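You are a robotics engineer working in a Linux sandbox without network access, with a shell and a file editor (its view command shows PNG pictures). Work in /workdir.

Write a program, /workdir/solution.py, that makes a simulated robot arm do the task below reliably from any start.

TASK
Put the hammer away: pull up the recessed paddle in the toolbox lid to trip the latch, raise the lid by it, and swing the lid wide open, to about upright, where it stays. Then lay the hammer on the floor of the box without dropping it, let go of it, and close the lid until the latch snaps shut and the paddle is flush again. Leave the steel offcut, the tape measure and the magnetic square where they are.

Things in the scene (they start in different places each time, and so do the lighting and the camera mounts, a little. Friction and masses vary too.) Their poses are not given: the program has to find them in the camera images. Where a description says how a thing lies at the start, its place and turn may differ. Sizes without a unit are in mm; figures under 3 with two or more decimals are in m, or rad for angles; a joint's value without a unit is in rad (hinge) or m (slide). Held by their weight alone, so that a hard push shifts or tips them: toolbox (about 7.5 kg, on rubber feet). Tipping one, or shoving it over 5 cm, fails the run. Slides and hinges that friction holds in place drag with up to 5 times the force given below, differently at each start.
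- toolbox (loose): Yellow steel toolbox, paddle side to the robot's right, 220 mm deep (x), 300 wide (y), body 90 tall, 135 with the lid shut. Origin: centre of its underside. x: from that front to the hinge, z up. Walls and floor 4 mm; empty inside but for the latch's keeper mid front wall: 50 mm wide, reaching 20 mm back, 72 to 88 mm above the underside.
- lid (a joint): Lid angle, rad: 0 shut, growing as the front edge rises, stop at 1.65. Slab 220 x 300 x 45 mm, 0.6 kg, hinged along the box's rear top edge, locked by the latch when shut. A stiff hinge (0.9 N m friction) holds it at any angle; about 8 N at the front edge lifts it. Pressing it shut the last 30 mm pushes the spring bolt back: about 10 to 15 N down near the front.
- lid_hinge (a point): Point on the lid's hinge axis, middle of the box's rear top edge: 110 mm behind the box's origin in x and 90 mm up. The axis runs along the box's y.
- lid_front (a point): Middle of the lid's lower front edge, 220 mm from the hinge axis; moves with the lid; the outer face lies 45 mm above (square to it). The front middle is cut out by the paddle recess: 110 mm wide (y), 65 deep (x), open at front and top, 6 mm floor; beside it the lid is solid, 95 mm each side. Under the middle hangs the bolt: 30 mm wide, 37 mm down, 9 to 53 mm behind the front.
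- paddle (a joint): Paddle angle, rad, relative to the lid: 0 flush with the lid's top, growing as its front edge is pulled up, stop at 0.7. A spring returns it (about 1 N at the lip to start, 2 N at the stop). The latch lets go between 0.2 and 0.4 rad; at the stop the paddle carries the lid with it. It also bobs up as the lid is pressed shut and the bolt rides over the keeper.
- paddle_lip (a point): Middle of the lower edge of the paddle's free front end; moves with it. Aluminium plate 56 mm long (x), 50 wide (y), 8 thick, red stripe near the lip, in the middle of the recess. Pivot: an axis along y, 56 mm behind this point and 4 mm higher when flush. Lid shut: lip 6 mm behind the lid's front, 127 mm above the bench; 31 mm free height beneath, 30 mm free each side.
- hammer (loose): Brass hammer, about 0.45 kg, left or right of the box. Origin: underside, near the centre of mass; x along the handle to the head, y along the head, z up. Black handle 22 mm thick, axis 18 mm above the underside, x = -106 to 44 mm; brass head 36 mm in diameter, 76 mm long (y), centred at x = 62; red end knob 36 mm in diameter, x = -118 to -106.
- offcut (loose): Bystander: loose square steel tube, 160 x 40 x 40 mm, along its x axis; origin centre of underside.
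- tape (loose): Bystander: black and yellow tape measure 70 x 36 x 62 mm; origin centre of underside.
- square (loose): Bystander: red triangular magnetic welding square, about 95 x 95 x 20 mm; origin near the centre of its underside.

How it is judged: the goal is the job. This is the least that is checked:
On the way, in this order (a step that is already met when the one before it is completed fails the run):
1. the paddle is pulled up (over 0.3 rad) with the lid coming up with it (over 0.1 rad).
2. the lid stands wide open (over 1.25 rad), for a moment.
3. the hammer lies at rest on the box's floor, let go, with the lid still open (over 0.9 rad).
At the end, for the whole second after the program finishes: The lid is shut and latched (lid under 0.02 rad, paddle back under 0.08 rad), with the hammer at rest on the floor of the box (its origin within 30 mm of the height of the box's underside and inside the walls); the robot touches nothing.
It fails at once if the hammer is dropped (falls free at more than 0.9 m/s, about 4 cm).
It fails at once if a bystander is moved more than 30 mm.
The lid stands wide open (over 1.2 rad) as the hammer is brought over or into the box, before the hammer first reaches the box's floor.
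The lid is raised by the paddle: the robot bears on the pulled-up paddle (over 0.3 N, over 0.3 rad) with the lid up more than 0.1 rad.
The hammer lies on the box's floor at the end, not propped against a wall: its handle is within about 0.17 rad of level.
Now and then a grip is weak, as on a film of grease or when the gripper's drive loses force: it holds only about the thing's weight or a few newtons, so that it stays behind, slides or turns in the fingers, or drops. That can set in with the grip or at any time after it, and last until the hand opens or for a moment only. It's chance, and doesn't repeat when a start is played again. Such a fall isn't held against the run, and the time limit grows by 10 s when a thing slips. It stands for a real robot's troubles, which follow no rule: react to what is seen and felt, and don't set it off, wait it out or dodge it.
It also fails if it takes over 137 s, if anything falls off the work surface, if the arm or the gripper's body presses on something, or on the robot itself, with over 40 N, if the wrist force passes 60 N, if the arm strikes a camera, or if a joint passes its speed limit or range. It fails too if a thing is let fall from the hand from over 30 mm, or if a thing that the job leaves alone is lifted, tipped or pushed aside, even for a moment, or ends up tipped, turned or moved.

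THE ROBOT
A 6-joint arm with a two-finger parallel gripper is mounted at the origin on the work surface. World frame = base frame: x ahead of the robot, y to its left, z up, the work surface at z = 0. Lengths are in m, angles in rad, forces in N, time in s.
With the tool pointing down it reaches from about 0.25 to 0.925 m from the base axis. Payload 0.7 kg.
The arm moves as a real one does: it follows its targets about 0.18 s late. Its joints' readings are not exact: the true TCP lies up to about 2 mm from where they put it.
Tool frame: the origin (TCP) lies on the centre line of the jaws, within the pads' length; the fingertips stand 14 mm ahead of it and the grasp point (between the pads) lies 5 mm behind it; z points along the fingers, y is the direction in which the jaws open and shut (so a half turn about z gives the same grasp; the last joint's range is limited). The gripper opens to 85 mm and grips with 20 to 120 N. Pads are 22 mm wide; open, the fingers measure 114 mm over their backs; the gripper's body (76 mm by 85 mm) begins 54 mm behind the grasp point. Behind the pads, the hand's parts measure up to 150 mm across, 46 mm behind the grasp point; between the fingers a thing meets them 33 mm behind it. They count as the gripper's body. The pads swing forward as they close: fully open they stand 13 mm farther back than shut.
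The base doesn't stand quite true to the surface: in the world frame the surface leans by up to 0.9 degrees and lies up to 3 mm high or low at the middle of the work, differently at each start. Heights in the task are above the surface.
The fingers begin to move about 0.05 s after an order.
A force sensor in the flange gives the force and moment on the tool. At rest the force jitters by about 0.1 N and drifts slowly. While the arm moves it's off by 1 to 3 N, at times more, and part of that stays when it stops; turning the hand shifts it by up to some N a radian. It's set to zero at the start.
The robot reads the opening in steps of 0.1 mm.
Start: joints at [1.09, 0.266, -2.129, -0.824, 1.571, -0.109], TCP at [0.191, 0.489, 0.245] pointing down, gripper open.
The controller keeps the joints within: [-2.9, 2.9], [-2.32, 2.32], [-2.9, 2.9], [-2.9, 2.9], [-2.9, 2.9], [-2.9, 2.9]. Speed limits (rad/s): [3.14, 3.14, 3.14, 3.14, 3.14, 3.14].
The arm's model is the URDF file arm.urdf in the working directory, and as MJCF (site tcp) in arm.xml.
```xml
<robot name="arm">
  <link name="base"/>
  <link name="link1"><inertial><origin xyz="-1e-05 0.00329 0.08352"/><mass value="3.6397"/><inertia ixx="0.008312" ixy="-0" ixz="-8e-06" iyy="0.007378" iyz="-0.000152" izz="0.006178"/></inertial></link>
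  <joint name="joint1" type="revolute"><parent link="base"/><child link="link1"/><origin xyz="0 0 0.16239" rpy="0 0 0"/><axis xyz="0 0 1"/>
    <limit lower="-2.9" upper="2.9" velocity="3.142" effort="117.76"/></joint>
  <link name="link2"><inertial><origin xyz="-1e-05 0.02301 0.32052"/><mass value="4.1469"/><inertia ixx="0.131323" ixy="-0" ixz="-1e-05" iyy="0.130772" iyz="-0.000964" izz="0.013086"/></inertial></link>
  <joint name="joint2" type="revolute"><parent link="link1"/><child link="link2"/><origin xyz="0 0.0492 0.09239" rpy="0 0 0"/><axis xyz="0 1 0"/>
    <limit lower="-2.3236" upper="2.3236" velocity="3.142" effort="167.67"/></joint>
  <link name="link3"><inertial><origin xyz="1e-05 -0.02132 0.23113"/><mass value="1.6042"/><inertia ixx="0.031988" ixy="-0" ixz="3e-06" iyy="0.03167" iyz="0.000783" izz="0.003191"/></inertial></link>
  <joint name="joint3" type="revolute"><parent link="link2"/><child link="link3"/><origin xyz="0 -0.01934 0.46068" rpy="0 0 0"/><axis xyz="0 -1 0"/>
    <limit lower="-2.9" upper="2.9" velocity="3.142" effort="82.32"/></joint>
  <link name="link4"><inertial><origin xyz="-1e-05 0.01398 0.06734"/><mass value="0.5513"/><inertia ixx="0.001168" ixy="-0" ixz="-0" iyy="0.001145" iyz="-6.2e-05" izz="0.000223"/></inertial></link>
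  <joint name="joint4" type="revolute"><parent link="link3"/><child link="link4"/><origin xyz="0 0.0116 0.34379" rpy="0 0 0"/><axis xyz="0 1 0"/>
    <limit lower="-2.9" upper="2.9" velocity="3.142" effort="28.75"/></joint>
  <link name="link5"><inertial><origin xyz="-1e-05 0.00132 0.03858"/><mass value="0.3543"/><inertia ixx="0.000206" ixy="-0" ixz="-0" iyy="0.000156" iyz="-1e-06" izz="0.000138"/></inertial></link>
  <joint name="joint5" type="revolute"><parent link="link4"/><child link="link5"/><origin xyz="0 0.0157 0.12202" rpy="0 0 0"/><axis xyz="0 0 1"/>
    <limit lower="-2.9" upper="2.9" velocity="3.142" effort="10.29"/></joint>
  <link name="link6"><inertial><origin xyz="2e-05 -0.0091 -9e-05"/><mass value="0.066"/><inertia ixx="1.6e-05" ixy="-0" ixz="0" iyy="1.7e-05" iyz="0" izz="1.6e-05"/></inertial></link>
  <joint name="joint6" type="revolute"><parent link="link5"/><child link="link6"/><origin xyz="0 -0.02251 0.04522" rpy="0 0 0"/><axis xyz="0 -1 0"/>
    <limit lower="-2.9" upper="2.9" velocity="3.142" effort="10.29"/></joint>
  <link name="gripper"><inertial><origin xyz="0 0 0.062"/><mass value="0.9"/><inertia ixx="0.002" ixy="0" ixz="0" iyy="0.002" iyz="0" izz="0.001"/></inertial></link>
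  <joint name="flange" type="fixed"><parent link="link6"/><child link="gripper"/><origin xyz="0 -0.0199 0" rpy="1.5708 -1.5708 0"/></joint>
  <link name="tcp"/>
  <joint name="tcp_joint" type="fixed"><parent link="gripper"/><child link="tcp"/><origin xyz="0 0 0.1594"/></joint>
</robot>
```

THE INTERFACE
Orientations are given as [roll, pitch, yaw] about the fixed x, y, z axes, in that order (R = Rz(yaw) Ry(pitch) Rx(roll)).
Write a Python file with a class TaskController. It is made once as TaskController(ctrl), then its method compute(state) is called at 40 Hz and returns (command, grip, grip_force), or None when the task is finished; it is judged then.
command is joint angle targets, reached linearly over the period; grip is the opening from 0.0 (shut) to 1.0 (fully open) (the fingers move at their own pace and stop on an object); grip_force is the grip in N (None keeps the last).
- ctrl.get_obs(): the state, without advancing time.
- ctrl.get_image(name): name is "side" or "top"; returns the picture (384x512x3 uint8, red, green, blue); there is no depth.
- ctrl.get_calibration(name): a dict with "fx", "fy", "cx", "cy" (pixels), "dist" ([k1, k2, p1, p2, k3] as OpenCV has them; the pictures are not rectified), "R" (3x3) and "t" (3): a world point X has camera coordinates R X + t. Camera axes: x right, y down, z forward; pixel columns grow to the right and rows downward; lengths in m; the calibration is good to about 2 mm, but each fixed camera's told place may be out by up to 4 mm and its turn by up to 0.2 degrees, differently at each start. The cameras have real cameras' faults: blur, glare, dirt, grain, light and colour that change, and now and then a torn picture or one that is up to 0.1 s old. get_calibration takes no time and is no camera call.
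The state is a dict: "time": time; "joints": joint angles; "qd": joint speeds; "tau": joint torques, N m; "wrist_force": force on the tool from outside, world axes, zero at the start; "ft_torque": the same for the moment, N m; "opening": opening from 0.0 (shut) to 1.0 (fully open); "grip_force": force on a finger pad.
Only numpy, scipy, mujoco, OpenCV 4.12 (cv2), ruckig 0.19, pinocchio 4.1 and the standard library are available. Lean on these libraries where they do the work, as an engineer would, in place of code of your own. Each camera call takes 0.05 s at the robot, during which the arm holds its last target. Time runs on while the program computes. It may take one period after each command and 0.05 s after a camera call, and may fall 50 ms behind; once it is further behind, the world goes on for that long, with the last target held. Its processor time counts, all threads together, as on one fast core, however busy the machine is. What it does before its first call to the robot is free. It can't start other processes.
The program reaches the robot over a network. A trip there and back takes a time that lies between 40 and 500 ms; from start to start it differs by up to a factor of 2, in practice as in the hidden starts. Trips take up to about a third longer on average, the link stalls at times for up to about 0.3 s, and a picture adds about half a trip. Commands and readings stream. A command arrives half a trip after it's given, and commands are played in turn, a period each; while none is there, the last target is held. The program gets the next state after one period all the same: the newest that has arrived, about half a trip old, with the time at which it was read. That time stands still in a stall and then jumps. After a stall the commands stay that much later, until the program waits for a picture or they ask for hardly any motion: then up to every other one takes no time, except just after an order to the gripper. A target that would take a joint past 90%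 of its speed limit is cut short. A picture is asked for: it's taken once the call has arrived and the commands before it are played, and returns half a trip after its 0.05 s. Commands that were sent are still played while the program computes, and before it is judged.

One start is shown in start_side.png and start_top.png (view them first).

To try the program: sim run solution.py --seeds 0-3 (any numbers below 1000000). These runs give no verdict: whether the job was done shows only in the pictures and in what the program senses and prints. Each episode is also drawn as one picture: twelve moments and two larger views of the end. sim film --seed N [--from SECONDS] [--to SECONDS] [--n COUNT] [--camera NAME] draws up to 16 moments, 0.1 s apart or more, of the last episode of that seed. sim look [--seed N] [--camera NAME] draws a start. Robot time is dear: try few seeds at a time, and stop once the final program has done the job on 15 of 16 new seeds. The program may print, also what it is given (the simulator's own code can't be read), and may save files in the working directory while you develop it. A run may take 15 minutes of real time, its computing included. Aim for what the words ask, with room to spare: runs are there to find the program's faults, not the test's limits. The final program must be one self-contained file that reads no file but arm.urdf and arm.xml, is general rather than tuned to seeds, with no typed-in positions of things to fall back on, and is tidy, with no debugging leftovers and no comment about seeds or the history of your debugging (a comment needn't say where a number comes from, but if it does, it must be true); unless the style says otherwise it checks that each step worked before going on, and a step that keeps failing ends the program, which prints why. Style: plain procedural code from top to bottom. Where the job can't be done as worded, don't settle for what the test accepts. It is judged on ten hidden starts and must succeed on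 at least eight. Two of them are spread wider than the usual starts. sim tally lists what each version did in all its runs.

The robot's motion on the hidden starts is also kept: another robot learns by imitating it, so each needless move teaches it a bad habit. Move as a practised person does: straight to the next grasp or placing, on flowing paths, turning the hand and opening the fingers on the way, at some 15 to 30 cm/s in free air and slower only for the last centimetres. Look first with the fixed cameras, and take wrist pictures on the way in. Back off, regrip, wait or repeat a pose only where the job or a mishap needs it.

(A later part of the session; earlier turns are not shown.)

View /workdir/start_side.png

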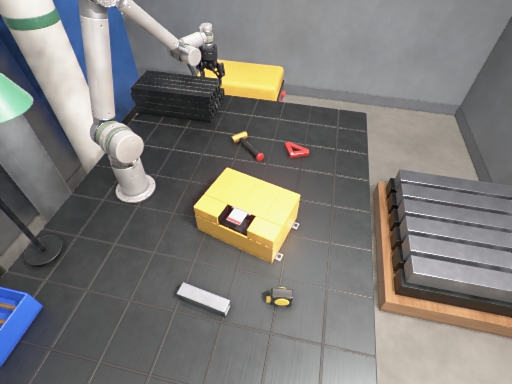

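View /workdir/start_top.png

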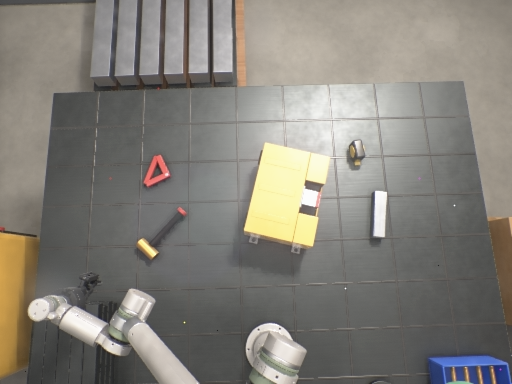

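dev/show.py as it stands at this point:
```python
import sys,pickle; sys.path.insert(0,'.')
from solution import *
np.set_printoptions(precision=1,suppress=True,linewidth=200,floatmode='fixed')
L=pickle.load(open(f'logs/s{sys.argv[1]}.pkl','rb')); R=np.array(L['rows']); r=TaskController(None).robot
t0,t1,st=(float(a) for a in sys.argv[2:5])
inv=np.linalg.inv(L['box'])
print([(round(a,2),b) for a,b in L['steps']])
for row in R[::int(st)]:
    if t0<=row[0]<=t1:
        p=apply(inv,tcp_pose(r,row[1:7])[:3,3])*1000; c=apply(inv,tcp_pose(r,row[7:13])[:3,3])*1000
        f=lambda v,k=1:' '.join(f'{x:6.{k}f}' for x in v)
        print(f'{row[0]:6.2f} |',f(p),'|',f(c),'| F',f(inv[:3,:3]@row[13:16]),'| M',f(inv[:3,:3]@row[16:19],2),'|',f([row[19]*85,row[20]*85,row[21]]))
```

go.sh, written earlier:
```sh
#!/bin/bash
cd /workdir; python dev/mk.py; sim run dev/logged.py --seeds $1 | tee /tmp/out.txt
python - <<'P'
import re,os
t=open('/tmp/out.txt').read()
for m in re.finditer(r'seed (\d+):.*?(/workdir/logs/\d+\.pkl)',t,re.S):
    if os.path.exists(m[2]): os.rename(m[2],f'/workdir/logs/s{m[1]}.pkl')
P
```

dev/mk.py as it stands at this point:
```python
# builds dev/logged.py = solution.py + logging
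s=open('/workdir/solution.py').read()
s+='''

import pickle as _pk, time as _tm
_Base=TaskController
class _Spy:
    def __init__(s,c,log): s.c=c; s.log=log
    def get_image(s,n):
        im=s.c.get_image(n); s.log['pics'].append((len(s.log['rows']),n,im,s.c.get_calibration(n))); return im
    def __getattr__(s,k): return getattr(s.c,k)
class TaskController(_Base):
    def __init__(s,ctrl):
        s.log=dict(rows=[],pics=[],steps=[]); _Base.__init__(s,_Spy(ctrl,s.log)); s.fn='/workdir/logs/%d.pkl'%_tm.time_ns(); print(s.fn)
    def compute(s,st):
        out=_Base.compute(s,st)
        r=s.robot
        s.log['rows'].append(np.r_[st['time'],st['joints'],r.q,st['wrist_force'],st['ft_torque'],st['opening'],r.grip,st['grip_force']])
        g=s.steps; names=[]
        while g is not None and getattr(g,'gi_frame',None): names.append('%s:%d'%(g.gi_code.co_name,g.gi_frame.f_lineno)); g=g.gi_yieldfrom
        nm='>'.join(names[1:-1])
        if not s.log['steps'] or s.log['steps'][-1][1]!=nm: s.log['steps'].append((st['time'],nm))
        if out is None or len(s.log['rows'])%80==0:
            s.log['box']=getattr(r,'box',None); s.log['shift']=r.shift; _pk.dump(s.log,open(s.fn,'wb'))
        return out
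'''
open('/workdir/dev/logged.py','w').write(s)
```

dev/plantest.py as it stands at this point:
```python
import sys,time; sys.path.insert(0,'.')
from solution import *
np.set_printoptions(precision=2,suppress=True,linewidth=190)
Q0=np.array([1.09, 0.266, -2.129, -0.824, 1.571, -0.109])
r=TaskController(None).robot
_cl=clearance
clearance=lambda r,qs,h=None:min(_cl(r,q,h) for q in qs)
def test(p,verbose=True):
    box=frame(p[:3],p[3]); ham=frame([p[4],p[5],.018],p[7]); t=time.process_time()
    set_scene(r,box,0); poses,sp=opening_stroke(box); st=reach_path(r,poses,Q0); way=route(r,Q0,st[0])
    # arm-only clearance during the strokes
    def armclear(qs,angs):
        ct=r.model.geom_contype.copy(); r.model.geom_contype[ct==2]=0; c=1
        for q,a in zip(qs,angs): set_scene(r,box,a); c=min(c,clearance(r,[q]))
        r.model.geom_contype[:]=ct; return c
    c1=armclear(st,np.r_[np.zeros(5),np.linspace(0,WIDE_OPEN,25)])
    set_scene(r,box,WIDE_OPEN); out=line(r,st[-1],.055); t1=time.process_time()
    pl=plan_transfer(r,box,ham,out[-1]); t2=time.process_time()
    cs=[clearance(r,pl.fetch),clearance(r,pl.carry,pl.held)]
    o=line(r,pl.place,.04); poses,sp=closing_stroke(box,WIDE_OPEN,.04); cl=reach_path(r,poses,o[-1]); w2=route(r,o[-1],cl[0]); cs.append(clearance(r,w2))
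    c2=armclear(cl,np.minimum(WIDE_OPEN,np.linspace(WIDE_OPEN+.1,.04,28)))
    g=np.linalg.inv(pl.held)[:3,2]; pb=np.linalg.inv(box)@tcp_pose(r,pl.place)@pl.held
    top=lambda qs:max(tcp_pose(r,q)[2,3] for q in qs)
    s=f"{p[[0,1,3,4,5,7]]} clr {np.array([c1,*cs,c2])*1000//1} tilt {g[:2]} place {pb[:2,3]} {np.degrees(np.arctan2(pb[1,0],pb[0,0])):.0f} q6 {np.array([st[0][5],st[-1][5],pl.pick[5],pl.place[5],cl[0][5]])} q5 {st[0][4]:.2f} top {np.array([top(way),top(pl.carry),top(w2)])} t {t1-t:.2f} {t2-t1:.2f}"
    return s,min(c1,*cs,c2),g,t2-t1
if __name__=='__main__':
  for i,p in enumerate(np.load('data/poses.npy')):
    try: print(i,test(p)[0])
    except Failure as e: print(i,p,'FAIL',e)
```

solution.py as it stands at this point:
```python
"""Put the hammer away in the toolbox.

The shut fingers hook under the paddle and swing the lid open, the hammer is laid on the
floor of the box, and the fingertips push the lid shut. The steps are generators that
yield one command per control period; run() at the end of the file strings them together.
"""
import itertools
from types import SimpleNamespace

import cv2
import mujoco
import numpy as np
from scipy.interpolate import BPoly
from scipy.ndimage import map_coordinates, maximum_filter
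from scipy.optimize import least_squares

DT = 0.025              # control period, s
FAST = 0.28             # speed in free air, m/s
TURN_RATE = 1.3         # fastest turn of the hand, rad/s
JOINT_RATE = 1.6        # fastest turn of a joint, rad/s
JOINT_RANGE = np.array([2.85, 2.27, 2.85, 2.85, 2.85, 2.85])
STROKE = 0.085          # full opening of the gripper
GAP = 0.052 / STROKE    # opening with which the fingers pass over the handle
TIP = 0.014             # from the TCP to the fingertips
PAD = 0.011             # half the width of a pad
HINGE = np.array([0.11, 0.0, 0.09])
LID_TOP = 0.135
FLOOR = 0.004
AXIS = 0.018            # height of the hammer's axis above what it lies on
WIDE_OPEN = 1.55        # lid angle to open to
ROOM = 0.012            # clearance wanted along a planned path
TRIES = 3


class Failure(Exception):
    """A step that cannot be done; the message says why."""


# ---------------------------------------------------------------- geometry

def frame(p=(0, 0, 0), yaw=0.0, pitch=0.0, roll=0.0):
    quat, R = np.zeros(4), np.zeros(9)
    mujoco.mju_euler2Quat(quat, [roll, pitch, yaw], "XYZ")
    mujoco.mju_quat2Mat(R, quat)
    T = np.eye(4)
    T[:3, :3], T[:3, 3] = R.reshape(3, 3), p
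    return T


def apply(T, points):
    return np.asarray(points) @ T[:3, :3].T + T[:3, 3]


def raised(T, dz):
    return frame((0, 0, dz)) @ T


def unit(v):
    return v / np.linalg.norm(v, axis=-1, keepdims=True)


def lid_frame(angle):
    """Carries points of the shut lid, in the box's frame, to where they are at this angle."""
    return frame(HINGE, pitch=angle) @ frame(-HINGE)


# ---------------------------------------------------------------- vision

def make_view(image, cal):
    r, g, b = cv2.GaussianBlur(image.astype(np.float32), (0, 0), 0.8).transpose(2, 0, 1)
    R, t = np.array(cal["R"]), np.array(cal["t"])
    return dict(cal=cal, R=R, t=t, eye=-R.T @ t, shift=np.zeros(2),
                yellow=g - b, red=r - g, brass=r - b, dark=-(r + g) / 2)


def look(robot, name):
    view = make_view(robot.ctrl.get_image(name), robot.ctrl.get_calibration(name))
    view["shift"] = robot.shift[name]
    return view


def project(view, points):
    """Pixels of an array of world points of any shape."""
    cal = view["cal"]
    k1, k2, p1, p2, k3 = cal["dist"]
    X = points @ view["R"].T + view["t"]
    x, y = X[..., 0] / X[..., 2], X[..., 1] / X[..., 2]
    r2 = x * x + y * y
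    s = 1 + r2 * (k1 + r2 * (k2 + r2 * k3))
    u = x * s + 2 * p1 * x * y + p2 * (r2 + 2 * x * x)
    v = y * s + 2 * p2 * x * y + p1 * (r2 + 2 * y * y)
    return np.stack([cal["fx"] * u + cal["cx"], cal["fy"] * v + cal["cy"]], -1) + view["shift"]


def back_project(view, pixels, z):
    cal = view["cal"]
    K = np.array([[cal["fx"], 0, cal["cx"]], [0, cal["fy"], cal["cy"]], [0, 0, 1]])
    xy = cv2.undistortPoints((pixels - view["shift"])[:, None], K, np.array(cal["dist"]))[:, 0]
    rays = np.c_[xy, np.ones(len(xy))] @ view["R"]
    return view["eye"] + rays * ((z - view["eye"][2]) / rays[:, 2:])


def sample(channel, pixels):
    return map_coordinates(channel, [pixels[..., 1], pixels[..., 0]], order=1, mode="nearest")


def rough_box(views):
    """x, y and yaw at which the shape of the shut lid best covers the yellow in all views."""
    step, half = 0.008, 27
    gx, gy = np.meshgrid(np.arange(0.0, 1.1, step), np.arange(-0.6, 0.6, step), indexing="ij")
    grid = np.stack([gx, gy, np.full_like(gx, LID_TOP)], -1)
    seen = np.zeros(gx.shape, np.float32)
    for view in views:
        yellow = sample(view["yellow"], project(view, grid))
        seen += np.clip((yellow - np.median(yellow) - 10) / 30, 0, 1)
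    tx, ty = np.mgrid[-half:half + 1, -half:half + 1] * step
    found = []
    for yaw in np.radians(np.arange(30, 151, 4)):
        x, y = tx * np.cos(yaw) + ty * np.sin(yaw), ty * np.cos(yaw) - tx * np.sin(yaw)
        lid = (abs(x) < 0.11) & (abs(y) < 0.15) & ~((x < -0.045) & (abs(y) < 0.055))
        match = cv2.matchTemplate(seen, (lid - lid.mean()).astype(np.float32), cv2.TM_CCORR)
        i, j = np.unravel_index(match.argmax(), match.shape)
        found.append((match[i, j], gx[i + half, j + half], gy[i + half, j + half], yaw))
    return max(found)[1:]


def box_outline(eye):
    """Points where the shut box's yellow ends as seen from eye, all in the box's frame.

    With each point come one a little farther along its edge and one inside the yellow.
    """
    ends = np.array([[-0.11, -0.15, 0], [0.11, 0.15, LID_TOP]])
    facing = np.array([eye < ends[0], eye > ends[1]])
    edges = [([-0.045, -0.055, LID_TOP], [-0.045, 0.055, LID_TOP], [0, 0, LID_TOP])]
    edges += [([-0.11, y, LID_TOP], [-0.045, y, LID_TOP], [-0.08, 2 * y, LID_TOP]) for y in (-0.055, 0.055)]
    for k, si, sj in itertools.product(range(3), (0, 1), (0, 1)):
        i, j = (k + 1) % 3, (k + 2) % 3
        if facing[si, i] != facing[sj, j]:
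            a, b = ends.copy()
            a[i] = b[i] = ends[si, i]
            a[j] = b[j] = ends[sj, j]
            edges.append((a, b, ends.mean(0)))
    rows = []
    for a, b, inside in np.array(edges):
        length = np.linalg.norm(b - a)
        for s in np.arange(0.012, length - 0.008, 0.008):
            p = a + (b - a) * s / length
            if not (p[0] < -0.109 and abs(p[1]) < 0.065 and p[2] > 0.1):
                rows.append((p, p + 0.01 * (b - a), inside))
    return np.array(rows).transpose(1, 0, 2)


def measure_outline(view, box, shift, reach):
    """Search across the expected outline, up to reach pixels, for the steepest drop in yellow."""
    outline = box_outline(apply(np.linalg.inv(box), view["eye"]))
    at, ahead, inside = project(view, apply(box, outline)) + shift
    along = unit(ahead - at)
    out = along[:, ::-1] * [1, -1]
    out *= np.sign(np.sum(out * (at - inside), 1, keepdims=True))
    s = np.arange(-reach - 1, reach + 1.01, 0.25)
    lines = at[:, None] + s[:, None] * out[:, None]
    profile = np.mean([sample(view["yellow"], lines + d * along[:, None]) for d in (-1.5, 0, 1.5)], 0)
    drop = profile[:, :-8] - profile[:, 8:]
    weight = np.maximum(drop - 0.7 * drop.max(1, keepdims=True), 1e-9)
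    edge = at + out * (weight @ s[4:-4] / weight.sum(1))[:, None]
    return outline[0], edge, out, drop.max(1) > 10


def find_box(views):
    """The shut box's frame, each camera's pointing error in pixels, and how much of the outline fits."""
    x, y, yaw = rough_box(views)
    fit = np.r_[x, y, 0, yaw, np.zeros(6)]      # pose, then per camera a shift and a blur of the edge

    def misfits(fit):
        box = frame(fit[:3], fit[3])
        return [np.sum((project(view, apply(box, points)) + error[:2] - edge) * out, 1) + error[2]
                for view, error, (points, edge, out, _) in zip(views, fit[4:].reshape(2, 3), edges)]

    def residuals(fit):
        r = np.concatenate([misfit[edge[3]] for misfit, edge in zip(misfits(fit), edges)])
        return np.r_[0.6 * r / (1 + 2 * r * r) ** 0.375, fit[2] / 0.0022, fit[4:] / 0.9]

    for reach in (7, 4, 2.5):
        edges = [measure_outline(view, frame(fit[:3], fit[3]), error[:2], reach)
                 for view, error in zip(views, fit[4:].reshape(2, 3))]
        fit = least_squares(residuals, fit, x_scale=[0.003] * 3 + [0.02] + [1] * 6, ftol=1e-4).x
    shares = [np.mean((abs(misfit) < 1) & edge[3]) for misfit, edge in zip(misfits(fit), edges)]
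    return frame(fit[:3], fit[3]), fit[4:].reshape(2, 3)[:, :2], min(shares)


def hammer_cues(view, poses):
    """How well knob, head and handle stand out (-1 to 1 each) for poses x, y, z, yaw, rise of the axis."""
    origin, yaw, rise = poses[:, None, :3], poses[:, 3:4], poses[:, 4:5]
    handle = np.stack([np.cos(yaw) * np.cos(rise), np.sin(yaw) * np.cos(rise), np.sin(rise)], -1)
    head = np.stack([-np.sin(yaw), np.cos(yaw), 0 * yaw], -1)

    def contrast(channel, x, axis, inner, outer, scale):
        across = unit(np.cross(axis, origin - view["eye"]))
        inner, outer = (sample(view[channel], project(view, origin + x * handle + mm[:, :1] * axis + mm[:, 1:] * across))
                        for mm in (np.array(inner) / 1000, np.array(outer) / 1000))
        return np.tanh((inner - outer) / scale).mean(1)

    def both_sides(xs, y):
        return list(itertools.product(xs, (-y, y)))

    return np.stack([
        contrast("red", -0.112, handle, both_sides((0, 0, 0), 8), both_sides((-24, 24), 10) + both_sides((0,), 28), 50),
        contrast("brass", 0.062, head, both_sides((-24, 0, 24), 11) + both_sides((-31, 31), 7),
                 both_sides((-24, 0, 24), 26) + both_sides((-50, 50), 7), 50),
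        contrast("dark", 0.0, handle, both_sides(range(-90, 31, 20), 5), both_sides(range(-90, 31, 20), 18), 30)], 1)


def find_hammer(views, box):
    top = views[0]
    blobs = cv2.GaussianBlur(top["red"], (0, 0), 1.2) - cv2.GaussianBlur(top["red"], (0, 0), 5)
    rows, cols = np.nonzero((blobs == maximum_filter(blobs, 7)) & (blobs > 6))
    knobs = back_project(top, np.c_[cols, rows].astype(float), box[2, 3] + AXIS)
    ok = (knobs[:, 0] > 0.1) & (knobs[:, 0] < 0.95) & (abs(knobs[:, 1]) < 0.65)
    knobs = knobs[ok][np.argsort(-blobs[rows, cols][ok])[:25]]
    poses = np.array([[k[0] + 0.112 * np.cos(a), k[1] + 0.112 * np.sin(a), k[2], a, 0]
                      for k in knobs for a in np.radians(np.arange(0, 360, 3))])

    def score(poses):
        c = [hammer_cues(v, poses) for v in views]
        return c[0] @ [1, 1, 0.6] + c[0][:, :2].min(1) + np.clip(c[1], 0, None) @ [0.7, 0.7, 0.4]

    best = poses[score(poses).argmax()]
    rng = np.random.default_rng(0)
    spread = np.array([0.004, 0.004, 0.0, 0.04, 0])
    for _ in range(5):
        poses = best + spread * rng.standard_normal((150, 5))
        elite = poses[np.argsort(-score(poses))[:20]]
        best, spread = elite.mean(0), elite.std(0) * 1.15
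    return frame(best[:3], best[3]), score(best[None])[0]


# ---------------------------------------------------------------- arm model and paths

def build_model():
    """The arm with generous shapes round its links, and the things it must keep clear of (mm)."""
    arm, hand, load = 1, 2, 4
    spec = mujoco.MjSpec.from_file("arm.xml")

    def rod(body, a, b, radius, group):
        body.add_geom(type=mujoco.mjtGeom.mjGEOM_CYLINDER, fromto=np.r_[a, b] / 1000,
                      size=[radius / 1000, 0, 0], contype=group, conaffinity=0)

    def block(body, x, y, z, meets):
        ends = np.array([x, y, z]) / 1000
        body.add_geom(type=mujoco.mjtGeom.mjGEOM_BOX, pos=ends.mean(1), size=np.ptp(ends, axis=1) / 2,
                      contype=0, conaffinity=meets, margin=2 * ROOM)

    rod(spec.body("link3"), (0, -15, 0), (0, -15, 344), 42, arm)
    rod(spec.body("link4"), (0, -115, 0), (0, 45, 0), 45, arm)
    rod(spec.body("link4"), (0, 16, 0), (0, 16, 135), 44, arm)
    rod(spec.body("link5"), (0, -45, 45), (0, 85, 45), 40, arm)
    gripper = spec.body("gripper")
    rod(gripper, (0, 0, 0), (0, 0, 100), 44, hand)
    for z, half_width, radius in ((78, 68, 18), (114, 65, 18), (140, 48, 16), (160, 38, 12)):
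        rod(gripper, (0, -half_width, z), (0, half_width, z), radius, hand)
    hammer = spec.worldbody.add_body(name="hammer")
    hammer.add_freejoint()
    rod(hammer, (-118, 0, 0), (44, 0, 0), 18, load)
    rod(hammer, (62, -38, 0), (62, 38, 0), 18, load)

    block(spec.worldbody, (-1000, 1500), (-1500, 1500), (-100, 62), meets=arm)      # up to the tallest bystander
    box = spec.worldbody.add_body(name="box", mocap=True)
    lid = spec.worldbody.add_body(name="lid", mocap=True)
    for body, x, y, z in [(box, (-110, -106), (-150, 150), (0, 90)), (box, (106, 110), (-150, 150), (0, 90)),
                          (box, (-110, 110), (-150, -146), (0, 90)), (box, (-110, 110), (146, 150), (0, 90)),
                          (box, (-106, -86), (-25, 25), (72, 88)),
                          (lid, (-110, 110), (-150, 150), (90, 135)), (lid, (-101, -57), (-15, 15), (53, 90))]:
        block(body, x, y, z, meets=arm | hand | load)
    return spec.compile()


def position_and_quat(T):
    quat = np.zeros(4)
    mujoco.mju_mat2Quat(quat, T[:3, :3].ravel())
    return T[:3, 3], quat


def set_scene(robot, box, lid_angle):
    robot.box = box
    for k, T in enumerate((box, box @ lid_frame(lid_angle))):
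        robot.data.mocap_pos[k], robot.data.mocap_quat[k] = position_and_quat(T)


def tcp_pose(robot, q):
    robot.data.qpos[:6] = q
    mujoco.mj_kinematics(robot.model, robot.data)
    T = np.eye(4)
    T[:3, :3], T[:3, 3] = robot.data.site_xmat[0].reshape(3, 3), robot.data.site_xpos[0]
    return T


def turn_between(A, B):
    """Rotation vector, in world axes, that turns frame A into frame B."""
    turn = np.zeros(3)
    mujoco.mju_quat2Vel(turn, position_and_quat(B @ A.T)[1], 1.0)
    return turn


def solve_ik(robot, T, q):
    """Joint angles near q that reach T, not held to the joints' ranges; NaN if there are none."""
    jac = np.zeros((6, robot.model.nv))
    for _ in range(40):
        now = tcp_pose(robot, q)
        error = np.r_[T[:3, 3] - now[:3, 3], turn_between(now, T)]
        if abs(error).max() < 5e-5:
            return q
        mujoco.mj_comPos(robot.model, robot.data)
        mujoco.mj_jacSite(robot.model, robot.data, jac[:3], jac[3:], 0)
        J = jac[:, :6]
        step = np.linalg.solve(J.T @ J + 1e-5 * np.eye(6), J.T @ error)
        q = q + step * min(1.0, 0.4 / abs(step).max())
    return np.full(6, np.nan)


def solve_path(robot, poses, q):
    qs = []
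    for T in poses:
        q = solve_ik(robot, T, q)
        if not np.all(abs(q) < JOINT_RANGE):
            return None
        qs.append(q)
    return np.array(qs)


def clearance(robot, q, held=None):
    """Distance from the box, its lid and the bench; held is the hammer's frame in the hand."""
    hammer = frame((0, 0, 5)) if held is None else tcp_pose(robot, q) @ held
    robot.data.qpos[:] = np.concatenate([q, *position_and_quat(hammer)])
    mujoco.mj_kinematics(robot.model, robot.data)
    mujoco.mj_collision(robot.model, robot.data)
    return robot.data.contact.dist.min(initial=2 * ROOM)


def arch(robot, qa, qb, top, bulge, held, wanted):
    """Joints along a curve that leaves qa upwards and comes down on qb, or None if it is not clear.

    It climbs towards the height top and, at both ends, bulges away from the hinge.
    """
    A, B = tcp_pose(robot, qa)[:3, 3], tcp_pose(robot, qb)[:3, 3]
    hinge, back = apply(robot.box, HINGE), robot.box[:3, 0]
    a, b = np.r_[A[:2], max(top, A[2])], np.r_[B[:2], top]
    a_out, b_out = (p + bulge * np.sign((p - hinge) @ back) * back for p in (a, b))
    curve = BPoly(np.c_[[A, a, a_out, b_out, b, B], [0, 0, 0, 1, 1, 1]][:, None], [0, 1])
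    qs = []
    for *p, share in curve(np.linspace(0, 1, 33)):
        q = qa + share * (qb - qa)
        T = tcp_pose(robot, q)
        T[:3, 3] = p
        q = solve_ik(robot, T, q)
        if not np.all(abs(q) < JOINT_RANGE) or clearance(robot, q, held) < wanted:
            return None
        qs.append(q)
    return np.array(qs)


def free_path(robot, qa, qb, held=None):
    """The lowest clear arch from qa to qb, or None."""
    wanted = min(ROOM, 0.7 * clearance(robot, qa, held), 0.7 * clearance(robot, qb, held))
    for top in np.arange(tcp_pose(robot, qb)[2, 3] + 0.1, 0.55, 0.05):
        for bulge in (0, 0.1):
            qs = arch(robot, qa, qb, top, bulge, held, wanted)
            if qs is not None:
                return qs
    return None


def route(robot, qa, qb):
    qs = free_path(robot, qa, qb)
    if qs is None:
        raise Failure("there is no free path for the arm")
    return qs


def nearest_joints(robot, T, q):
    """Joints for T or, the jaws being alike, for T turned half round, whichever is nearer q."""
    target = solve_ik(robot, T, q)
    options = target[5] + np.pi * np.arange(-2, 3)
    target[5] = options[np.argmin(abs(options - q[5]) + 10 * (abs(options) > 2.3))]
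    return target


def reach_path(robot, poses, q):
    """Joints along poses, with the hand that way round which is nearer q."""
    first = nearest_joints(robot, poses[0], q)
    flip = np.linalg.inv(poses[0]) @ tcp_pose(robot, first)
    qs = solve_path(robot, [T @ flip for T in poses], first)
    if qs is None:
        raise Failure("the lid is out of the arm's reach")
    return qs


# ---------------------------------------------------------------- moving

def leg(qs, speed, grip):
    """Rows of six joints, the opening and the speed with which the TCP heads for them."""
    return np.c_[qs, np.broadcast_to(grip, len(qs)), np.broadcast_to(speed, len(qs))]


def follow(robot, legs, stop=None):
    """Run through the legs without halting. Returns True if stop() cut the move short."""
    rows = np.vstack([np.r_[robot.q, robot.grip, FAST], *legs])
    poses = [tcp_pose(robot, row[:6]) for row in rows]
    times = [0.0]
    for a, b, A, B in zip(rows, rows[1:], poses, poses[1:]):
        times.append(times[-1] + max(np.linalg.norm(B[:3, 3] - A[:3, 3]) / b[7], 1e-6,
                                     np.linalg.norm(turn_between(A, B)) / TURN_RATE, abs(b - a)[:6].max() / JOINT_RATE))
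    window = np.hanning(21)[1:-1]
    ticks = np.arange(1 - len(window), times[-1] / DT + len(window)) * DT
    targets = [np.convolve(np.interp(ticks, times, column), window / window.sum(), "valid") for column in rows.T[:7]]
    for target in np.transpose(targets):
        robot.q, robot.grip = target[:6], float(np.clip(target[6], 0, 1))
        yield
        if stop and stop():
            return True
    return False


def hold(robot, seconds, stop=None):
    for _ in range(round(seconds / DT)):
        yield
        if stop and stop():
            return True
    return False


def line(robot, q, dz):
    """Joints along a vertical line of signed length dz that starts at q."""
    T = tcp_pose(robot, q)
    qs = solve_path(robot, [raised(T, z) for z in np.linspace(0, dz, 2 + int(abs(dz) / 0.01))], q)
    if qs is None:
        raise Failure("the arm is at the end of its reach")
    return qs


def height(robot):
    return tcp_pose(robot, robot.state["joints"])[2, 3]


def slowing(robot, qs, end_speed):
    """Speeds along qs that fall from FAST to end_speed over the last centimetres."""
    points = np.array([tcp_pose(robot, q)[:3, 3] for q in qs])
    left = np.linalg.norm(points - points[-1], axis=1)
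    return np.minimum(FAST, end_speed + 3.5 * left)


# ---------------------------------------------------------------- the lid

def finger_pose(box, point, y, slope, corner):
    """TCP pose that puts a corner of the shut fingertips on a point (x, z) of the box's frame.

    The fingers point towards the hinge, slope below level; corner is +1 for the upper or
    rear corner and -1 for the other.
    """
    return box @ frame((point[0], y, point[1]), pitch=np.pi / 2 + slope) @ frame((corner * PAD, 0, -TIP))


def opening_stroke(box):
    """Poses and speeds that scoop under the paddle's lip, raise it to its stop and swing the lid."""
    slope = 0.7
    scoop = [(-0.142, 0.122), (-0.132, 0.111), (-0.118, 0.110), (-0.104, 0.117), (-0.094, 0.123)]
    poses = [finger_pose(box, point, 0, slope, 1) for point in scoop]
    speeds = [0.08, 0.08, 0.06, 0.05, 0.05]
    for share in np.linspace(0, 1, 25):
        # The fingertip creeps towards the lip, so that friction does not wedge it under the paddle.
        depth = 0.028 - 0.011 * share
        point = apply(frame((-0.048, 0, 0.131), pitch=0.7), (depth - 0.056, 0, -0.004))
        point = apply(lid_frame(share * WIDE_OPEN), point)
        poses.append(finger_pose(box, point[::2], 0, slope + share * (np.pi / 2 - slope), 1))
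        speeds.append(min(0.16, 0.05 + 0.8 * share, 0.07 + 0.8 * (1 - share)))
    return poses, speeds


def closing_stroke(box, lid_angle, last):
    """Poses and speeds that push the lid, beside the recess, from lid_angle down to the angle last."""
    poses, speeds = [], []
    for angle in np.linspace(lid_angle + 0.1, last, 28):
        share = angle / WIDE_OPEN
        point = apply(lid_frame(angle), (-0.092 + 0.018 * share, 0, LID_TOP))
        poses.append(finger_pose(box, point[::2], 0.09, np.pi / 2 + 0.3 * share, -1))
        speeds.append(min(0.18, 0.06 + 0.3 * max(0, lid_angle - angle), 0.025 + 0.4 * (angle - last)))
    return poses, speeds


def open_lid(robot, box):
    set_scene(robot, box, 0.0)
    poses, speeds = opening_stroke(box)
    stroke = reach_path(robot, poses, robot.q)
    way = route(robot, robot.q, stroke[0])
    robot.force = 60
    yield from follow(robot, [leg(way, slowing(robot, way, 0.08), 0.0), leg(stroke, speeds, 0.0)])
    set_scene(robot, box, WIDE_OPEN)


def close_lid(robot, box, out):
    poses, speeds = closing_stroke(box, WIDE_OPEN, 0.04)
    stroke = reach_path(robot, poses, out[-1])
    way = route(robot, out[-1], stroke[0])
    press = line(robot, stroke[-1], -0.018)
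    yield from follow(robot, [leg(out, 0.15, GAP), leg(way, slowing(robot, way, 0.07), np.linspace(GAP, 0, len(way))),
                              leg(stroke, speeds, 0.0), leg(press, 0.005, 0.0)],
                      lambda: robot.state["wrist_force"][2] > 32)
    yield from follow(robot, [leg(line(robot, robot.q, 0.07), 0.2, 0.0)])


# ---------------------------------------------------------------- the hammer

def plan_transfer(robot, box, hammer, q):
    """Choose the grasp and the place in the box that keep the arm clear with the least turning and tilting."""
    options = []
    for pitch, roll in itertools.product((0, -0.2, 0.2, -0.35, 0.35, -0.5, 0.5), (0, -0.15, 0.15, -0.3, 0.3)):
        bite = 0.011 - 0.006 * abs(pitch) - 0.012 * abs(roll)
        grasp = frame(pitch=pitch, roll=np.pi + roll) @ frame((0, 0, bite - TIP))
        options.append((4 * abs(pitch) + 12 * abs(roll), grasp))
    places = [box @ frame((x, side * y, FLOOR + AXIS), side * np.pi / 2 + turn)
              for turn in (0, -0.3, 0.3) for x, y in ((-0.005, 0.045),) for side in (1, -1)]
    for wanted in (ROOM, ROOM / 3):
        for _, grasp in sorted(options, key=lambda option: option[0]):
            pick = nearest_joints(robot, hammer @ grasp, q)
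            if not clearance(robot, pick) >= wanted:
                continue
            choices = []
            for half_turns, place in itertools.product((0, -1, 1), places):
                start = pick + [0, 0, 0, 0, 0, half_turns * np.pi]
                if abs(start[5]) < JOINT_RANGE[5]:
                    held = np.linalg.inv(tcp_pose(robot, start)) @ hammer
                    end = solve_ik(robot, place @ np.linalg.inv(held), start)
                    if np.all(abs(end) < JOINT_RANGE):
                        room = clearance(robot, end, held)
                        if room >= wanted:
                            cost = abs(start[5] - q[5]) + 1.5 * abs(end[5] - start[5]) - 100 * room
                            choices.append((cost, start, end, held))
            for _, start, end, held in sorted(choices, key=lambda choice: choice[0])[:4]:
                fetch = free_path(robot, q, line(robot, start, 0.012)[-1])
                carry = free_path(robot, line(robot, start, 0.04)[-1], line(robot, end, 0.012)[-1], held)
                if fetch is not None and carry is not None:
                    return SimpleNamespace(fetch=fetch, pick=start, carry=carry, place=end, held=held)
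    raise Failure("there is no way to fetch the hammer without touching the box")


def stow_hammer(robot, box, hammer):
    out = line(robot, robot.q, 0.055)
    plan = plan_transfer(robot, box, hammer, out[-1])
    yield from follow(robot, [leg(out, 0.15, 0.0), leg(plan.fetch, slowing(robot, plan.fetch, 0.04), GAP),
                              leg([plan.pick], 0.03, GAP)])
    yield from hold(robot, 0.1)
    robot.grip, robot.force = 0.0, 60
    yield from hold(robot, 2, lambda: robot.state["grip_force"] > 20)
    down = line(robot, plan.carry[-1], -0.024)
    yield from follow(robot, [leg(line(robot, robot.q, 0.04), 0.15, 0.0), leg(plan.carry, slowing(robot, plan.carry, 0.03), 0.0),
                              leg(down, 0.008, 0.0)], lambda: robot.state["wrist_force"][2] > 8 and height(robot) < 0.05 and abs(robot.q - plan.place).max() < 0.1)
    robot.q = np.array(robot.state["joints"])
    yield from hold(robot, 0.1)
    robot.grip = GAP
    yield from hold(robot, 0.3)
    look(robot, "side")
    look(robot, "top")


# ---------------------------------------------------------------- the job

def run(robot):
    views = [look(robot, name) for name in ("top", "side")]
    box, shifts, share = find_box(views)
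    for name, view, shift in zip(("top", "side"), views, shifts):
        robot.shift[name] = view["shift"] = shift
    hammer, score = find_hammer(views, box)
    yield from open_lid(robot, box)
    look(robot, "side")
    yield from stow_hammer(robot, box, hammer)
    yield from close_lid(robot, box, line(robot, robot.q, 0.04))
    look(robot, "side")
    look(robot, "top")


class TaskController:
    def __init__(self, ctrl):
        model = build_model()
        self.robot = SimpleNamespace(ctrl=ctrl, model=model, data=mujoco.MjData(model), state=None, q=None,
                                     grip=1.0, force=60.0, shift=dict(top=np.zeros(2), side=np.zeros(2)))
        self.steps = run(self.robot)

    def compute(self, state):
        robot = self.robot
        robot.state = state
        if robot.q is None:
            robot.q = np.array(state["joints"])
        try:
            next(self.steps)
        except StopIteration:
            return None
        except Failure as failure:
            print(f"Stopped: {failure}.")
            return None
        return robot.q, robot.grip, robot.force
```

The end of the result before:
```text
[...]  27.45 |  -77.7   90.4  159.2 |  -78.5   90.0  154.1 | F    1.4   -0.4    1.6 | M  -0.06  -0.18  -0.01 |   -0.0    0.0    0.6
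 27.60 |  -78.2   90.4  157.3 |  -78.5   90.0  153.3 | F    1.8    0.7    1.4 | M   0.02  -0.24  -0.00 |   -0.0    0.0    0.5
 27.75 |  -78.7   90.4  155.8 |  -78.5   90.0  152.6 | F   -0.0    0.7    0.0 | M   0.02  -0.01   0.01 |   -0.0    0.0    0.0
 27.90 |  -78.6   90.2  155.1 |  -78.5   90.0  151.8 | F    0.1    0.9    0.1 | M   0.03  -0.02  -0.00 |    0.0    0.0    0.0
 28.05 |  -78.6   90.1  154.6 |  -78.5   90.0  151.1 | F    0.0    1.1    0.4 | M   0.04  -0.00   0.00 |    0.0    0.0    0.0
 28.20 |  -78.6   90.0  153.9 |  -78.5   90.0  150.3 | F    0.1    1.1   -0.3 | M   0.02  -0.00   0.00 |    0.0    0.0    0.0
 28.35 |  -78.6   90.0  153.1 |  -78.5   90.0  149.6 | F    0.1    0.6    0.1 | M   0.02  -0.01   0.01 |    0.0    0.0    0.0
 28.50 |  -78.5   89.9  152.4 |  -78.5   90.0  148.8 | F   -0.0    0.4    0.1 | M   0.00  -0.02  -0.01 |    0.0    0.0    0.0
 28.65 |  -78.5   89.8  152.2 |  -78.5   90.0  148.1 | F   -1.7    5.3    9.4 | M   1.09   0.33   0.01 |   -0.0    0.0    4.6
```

```bash
cd /workdir; python - <<'E'
s=open('solution.py').read()
s=s.replace("slope = 0.7\n","slope = 0.55\n")
s=s.replace('''scoop = [(-0.142, 0.122), (-0.132, 0.111), (-0.118, 0.110), (-0.104, 0.117), (-0.094, 0.123)]''','''scoop = [(-0.142, 0.124), (-0.134, 0.113), (-0.118, 0.112), (-0.104, 0.118), (-0.094, 0.123), (-0.088, 0.137)]''')
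s=s.replace("speeds = [0.08, 0.08, 0.06, 0.05, 0.05]","speeds = [0.08, 0.08, 0.06, 0.04, 0.04, 0.05]")
s=s.replace('''def height(robot):''','''def feel_down(robot, depth, speed, rise):
    """Creep down until the upward force has grown by rise, then fall back to where that was felt."""
    start = robot.q
    step = (line(robot, start, -depth)[-1] - start) * speed * DT / depth
    forces = []
    for k in range(round(depth / speed / DT)):
        robot.q = start + k * step
        yield
        forces.append(robot.state["wrist_force"][2])
        if len(forces) > 12 and np.mean(forces[-2:]) > np.min(forces[8:]) + rise:
            robot.q = np.array(robot.state["joints"])
            return True
    return False


def height(robot):''')
s=s.replace('''    press = line(robot, stroke[-1], -0.018)
''','').replace('''leg(stroke, speeds, 0.0), leg(press, 0.005, 0.0)],
                      lambda: robot.state["wrist_force"][2] > 32)
''','''leg(stroke, speeds, 0.0)])
    yield from feel_down(robot, 0.018, 0.003, 10)
    yield from hold(robot, 0.3)
''')
a=s.index("    down = line(robot, plan.carry"); b=s.index("    yield from hold(robot, 0.1)\n    robot.grip = GAP")
s=s[:a]+'''    yield from follow(robot, [leg(line(robot, robot.q, 0.04), 0.15, 0.0), leg(plan.carry, slowing(robot, plan.carry, 0.03), 0.0)])
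    yield from feel_down(robot, 0.024, 0.008, 6)
'''+s[b:]
open('solution.py','w').write(s)
s=open('dev/mk.py').read()
s=s.replace("len(s.log['rows'])%80==0","len(s.log['rows'])%8==0")
open('dev/mk.py','w').write(s)
s=open('dev/plantest.py').read()
s=s.replace("np.zeros(5)","np.zeros(6)")
open('dev/plantest.py','w').write(s)
E
python dev/plantest.py | cut -c1-200; dev/go.sh 1-2;  python dev/show.py 1 0 0 1; python dev/show.py 2 0 0 1
```

```text
0 [ 0.61  0.03  1.21  0.39 -0.22  3.39] clr [24. 12. 13. 12. 24.] tilt [ 0. -0.] place [-0.01 -0.04] -107 q6 [ 1.11  2.11  2.25  0.59 -0.82] q5 2.54 top [0.25 0.18 0.37] t 0.05 0.12
1 [ 0.67  0.08  1.9   0.43 -0.46  4.01] clr [24. 16. 10. 18. 24.] tilt [-0. -0.] place [-0.    0.05] 107 q6 [0.56 1.51 1.36 2.52 1.66] q5 2.29 top [0.25 0.18 0.37] t 0.08 0.19
2 [ 0.44 -0.08  1.27  0.41 -0.33  3.52] clr [24. 18. 10. 18. 24.] tilt [ 0. -0.] place [-0.01  0.04] 107 q6 [0.59 1.91 1.98 2.84 2.19] q5 2.31 top [0.25 0.13 0.37] t 0.07 0.13
3 [ 0.57 -0.04  1.63  0.42 -0.34  3.1 ] clr [24. 18. 12. 18. 24.] tilt [ 0. -0.] place [-0.    0.05] 107 q6 [0.55 1.61 2.41 2.58 1.81] q5 2.27 top [0.25 0.18 0.37] t 0.08 0.21
4 [ 0.53  0.03  1.26  0.46 -0.26  5.21] clr [24. 12. 16. 14. 24.] tilt [-0. -0.] place [-0.01 -0.04] -90 q6 [ 0.9   2.09  0.46  0.23 -0.82] q5 2.48 top [0.25 0.18 0.37] t 0.08 0.19
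5 [ 0.65 -0.01  1.41  0.41  0.33  3.99] clr [24. 24.  9. 18. 24.] tilt [ 0. -0.] place [-0.01  0.05] 107 q6 [ 0.85  1.87 -0.28 -0.24 -1.08] q5 2.46 top [0.25 0.41 0.37] t 0.05 0.24
6 [ 0.47 -0.01  1.48  0.45  0.29  2.  ] clr [24.  7.  7. 13. 24.] tilt [-0.47 -0.15] place [-0.    0.05] 107 q6 [ 0.59  1.84  1.74 -0.53 -1.04] q5 2.30 top [0.25 0.42 0.37] t 0.04 0.27
7 [ 0.57  0.07  1.37  0.45 -0.25  1.23] clr [24. 15. 13. 15. 24.] tilt [-0. -0.] place [-0.01  0.05] 73 q6 [ 0.93  2.04  1.29  0.53 -0.88] q5 2.49 top [0.25 0.18 0.37] t 0.04 0.13
8 [ 0.53  0.1  -0.    1.78  0.42  0.35  0.03  0.61] FAIL there is no free path for the arm
9 [ 0.49 -0.03  1.77  0.48  0.4   2.99] clr [24. 21. 12. 12. 24.] tilt [ 0. -0.] place [-0.    0.05] 73 q6 [ 0.42  1.51  0.76 -0.14 -1.41] q5 2.16 top [0.25 0.41 0.37] t 0.04 0.22
10 [ 0.56  0.03  1.31  0.4  -0.38  0.85] clr [24. 16. 13. 15. 24.] tilt [-0.  0.] place [-0.01  0.05] 73 q6 [ 0.9   2.04  1.42  0.52 -0.88] q5 2.48 top [0.25 0.18 0.37] t 0.04 0.11
11 [ 0.61 -0.05  1.22  0.33  0.36  4.66] clr [24. 13. 11. 12. 24.] tilt [ 0. -0.] place [-0.01 -0.04] -107 q6 [ 0.94  1.99  2.34  0.46 -0.94] q5 2.49 top [0.25 0.37 0.37] t 0.04 0.16
12 [ 0.46  0.15  1.34  0.5  -0.26  5.53] clr [24. 15. 16. 14. 24.] tilt [-0. -0.] place [-0.01 -0.04] -90 q6 [ 1.    2.25  0.18  0.38 -0.65] q5 2.51 top [0.25 0.18 0.37] t 0.04 0.11
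13 [ 0.5  -0.    1.39  0.32 -0.32  2.39] clr [24. 14. 13. 13. 24.] tilt [ 0. -0.] place [-0.01  0.05] 90 q6 [ 0.69  1.93 -0.14  0.06 -0.96] q5 2.38 top [0.25 0.13 0.37] t 0.04 0.07
14 [ 0.5  -0.11  1.84  0.31  0.31  2.55] clr [24. 23. 11. 12. 24.] tilt [-0.34 -0.  ] place [-0.    0.05] 90 q6 [ 0.34  1.27  1.39 -0.73 -1.71] q5 2.07 top [0.25 0.41 0.37] t 0.04 0.32
15 [ 0.61 -0.05  1.23  0.51  0.32  0.31] clr [24. 24. 12. 14. 24.] tilt [-0. -0.] place [-0.01 -0.04] -90 q6 [ 0.93  1.98  0.16  0.15 -0.95] q5 2.49 top [0.25 0.41 0.37] t 0.08 0.33
seed 1: ran (35.18 s, 0.12 s of it while the program computed)
  peaks (forces smoothed over 0.04 s; joint_speed as a share of its limit): {'wrist_N': 38.8, 'joint_speed': 0.28}
  printed:
    /workdir/logs/1799217034886199729.pkl
seed 2: ran (32.84 s, 0.12 s of it while the program computed)
  peaks (forces smoothed over 0.04 s; joint_speed as a share of its limit): {'wrist_N': 31.69, 'joint_speed': 0.44}
  printed:
    /workdir/logs/1799217034945981695.pkl
seed 1 drawn, picture: /workdir/pics/film_19_1.png
seed 2 drawn, picture: /workdir/pics/film_19_2.png
2 run
[(0.0, 'open_lid:510'), (8.53, 'stow_hammer:563'), (14.0, 'stow_hammer:565'), (14.1, 'stow_hammer:567'), (14.62, 'stow_hammer:568'), (18.75, 'stow_hammer:569'), (21.48, 'stow_hammer:570'), (21.57, 'stow_hammer:572'), (21.88, 'close_lid:518'), (28.73, 'close_lid:520'), (31.78, 'close_lid:521'), (32.08, 'close_lid:522'), (32.93, '')]
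  0.00 |  540.2  319.5  246.3 |  540.2  319.5  246.3 | F    0.0    0.0    0.0 | M   0.00  -0.01   0.00 |   85.0   85.0    0.0
[(0.0, 'open_lid:510'), (8.53, 'stow_hammer:563'), (13.23, 'stow_hammer:565'), (13.34, 'stow_hammer:567'), (13.89, 'stow_hammer:568'), (16.58, 'stow_hammer:569'), (18.24, 'stow_hammer:570'), (18.34, 'stow_hammer:572'), (18.64, 'close_lid:518'), (25.6, 'close_lid:520'), (29.32, 'close_lid:521'), (29.62, 'close_lid:522'), (30.48, '')]
  0.00 |  463.5  408.6  245.6 |  463.5  408.6  245.6 | F    0.0    0.0    0.0 | M   0.00   0.00   0.00 |   85.0   85.0    0.0
```

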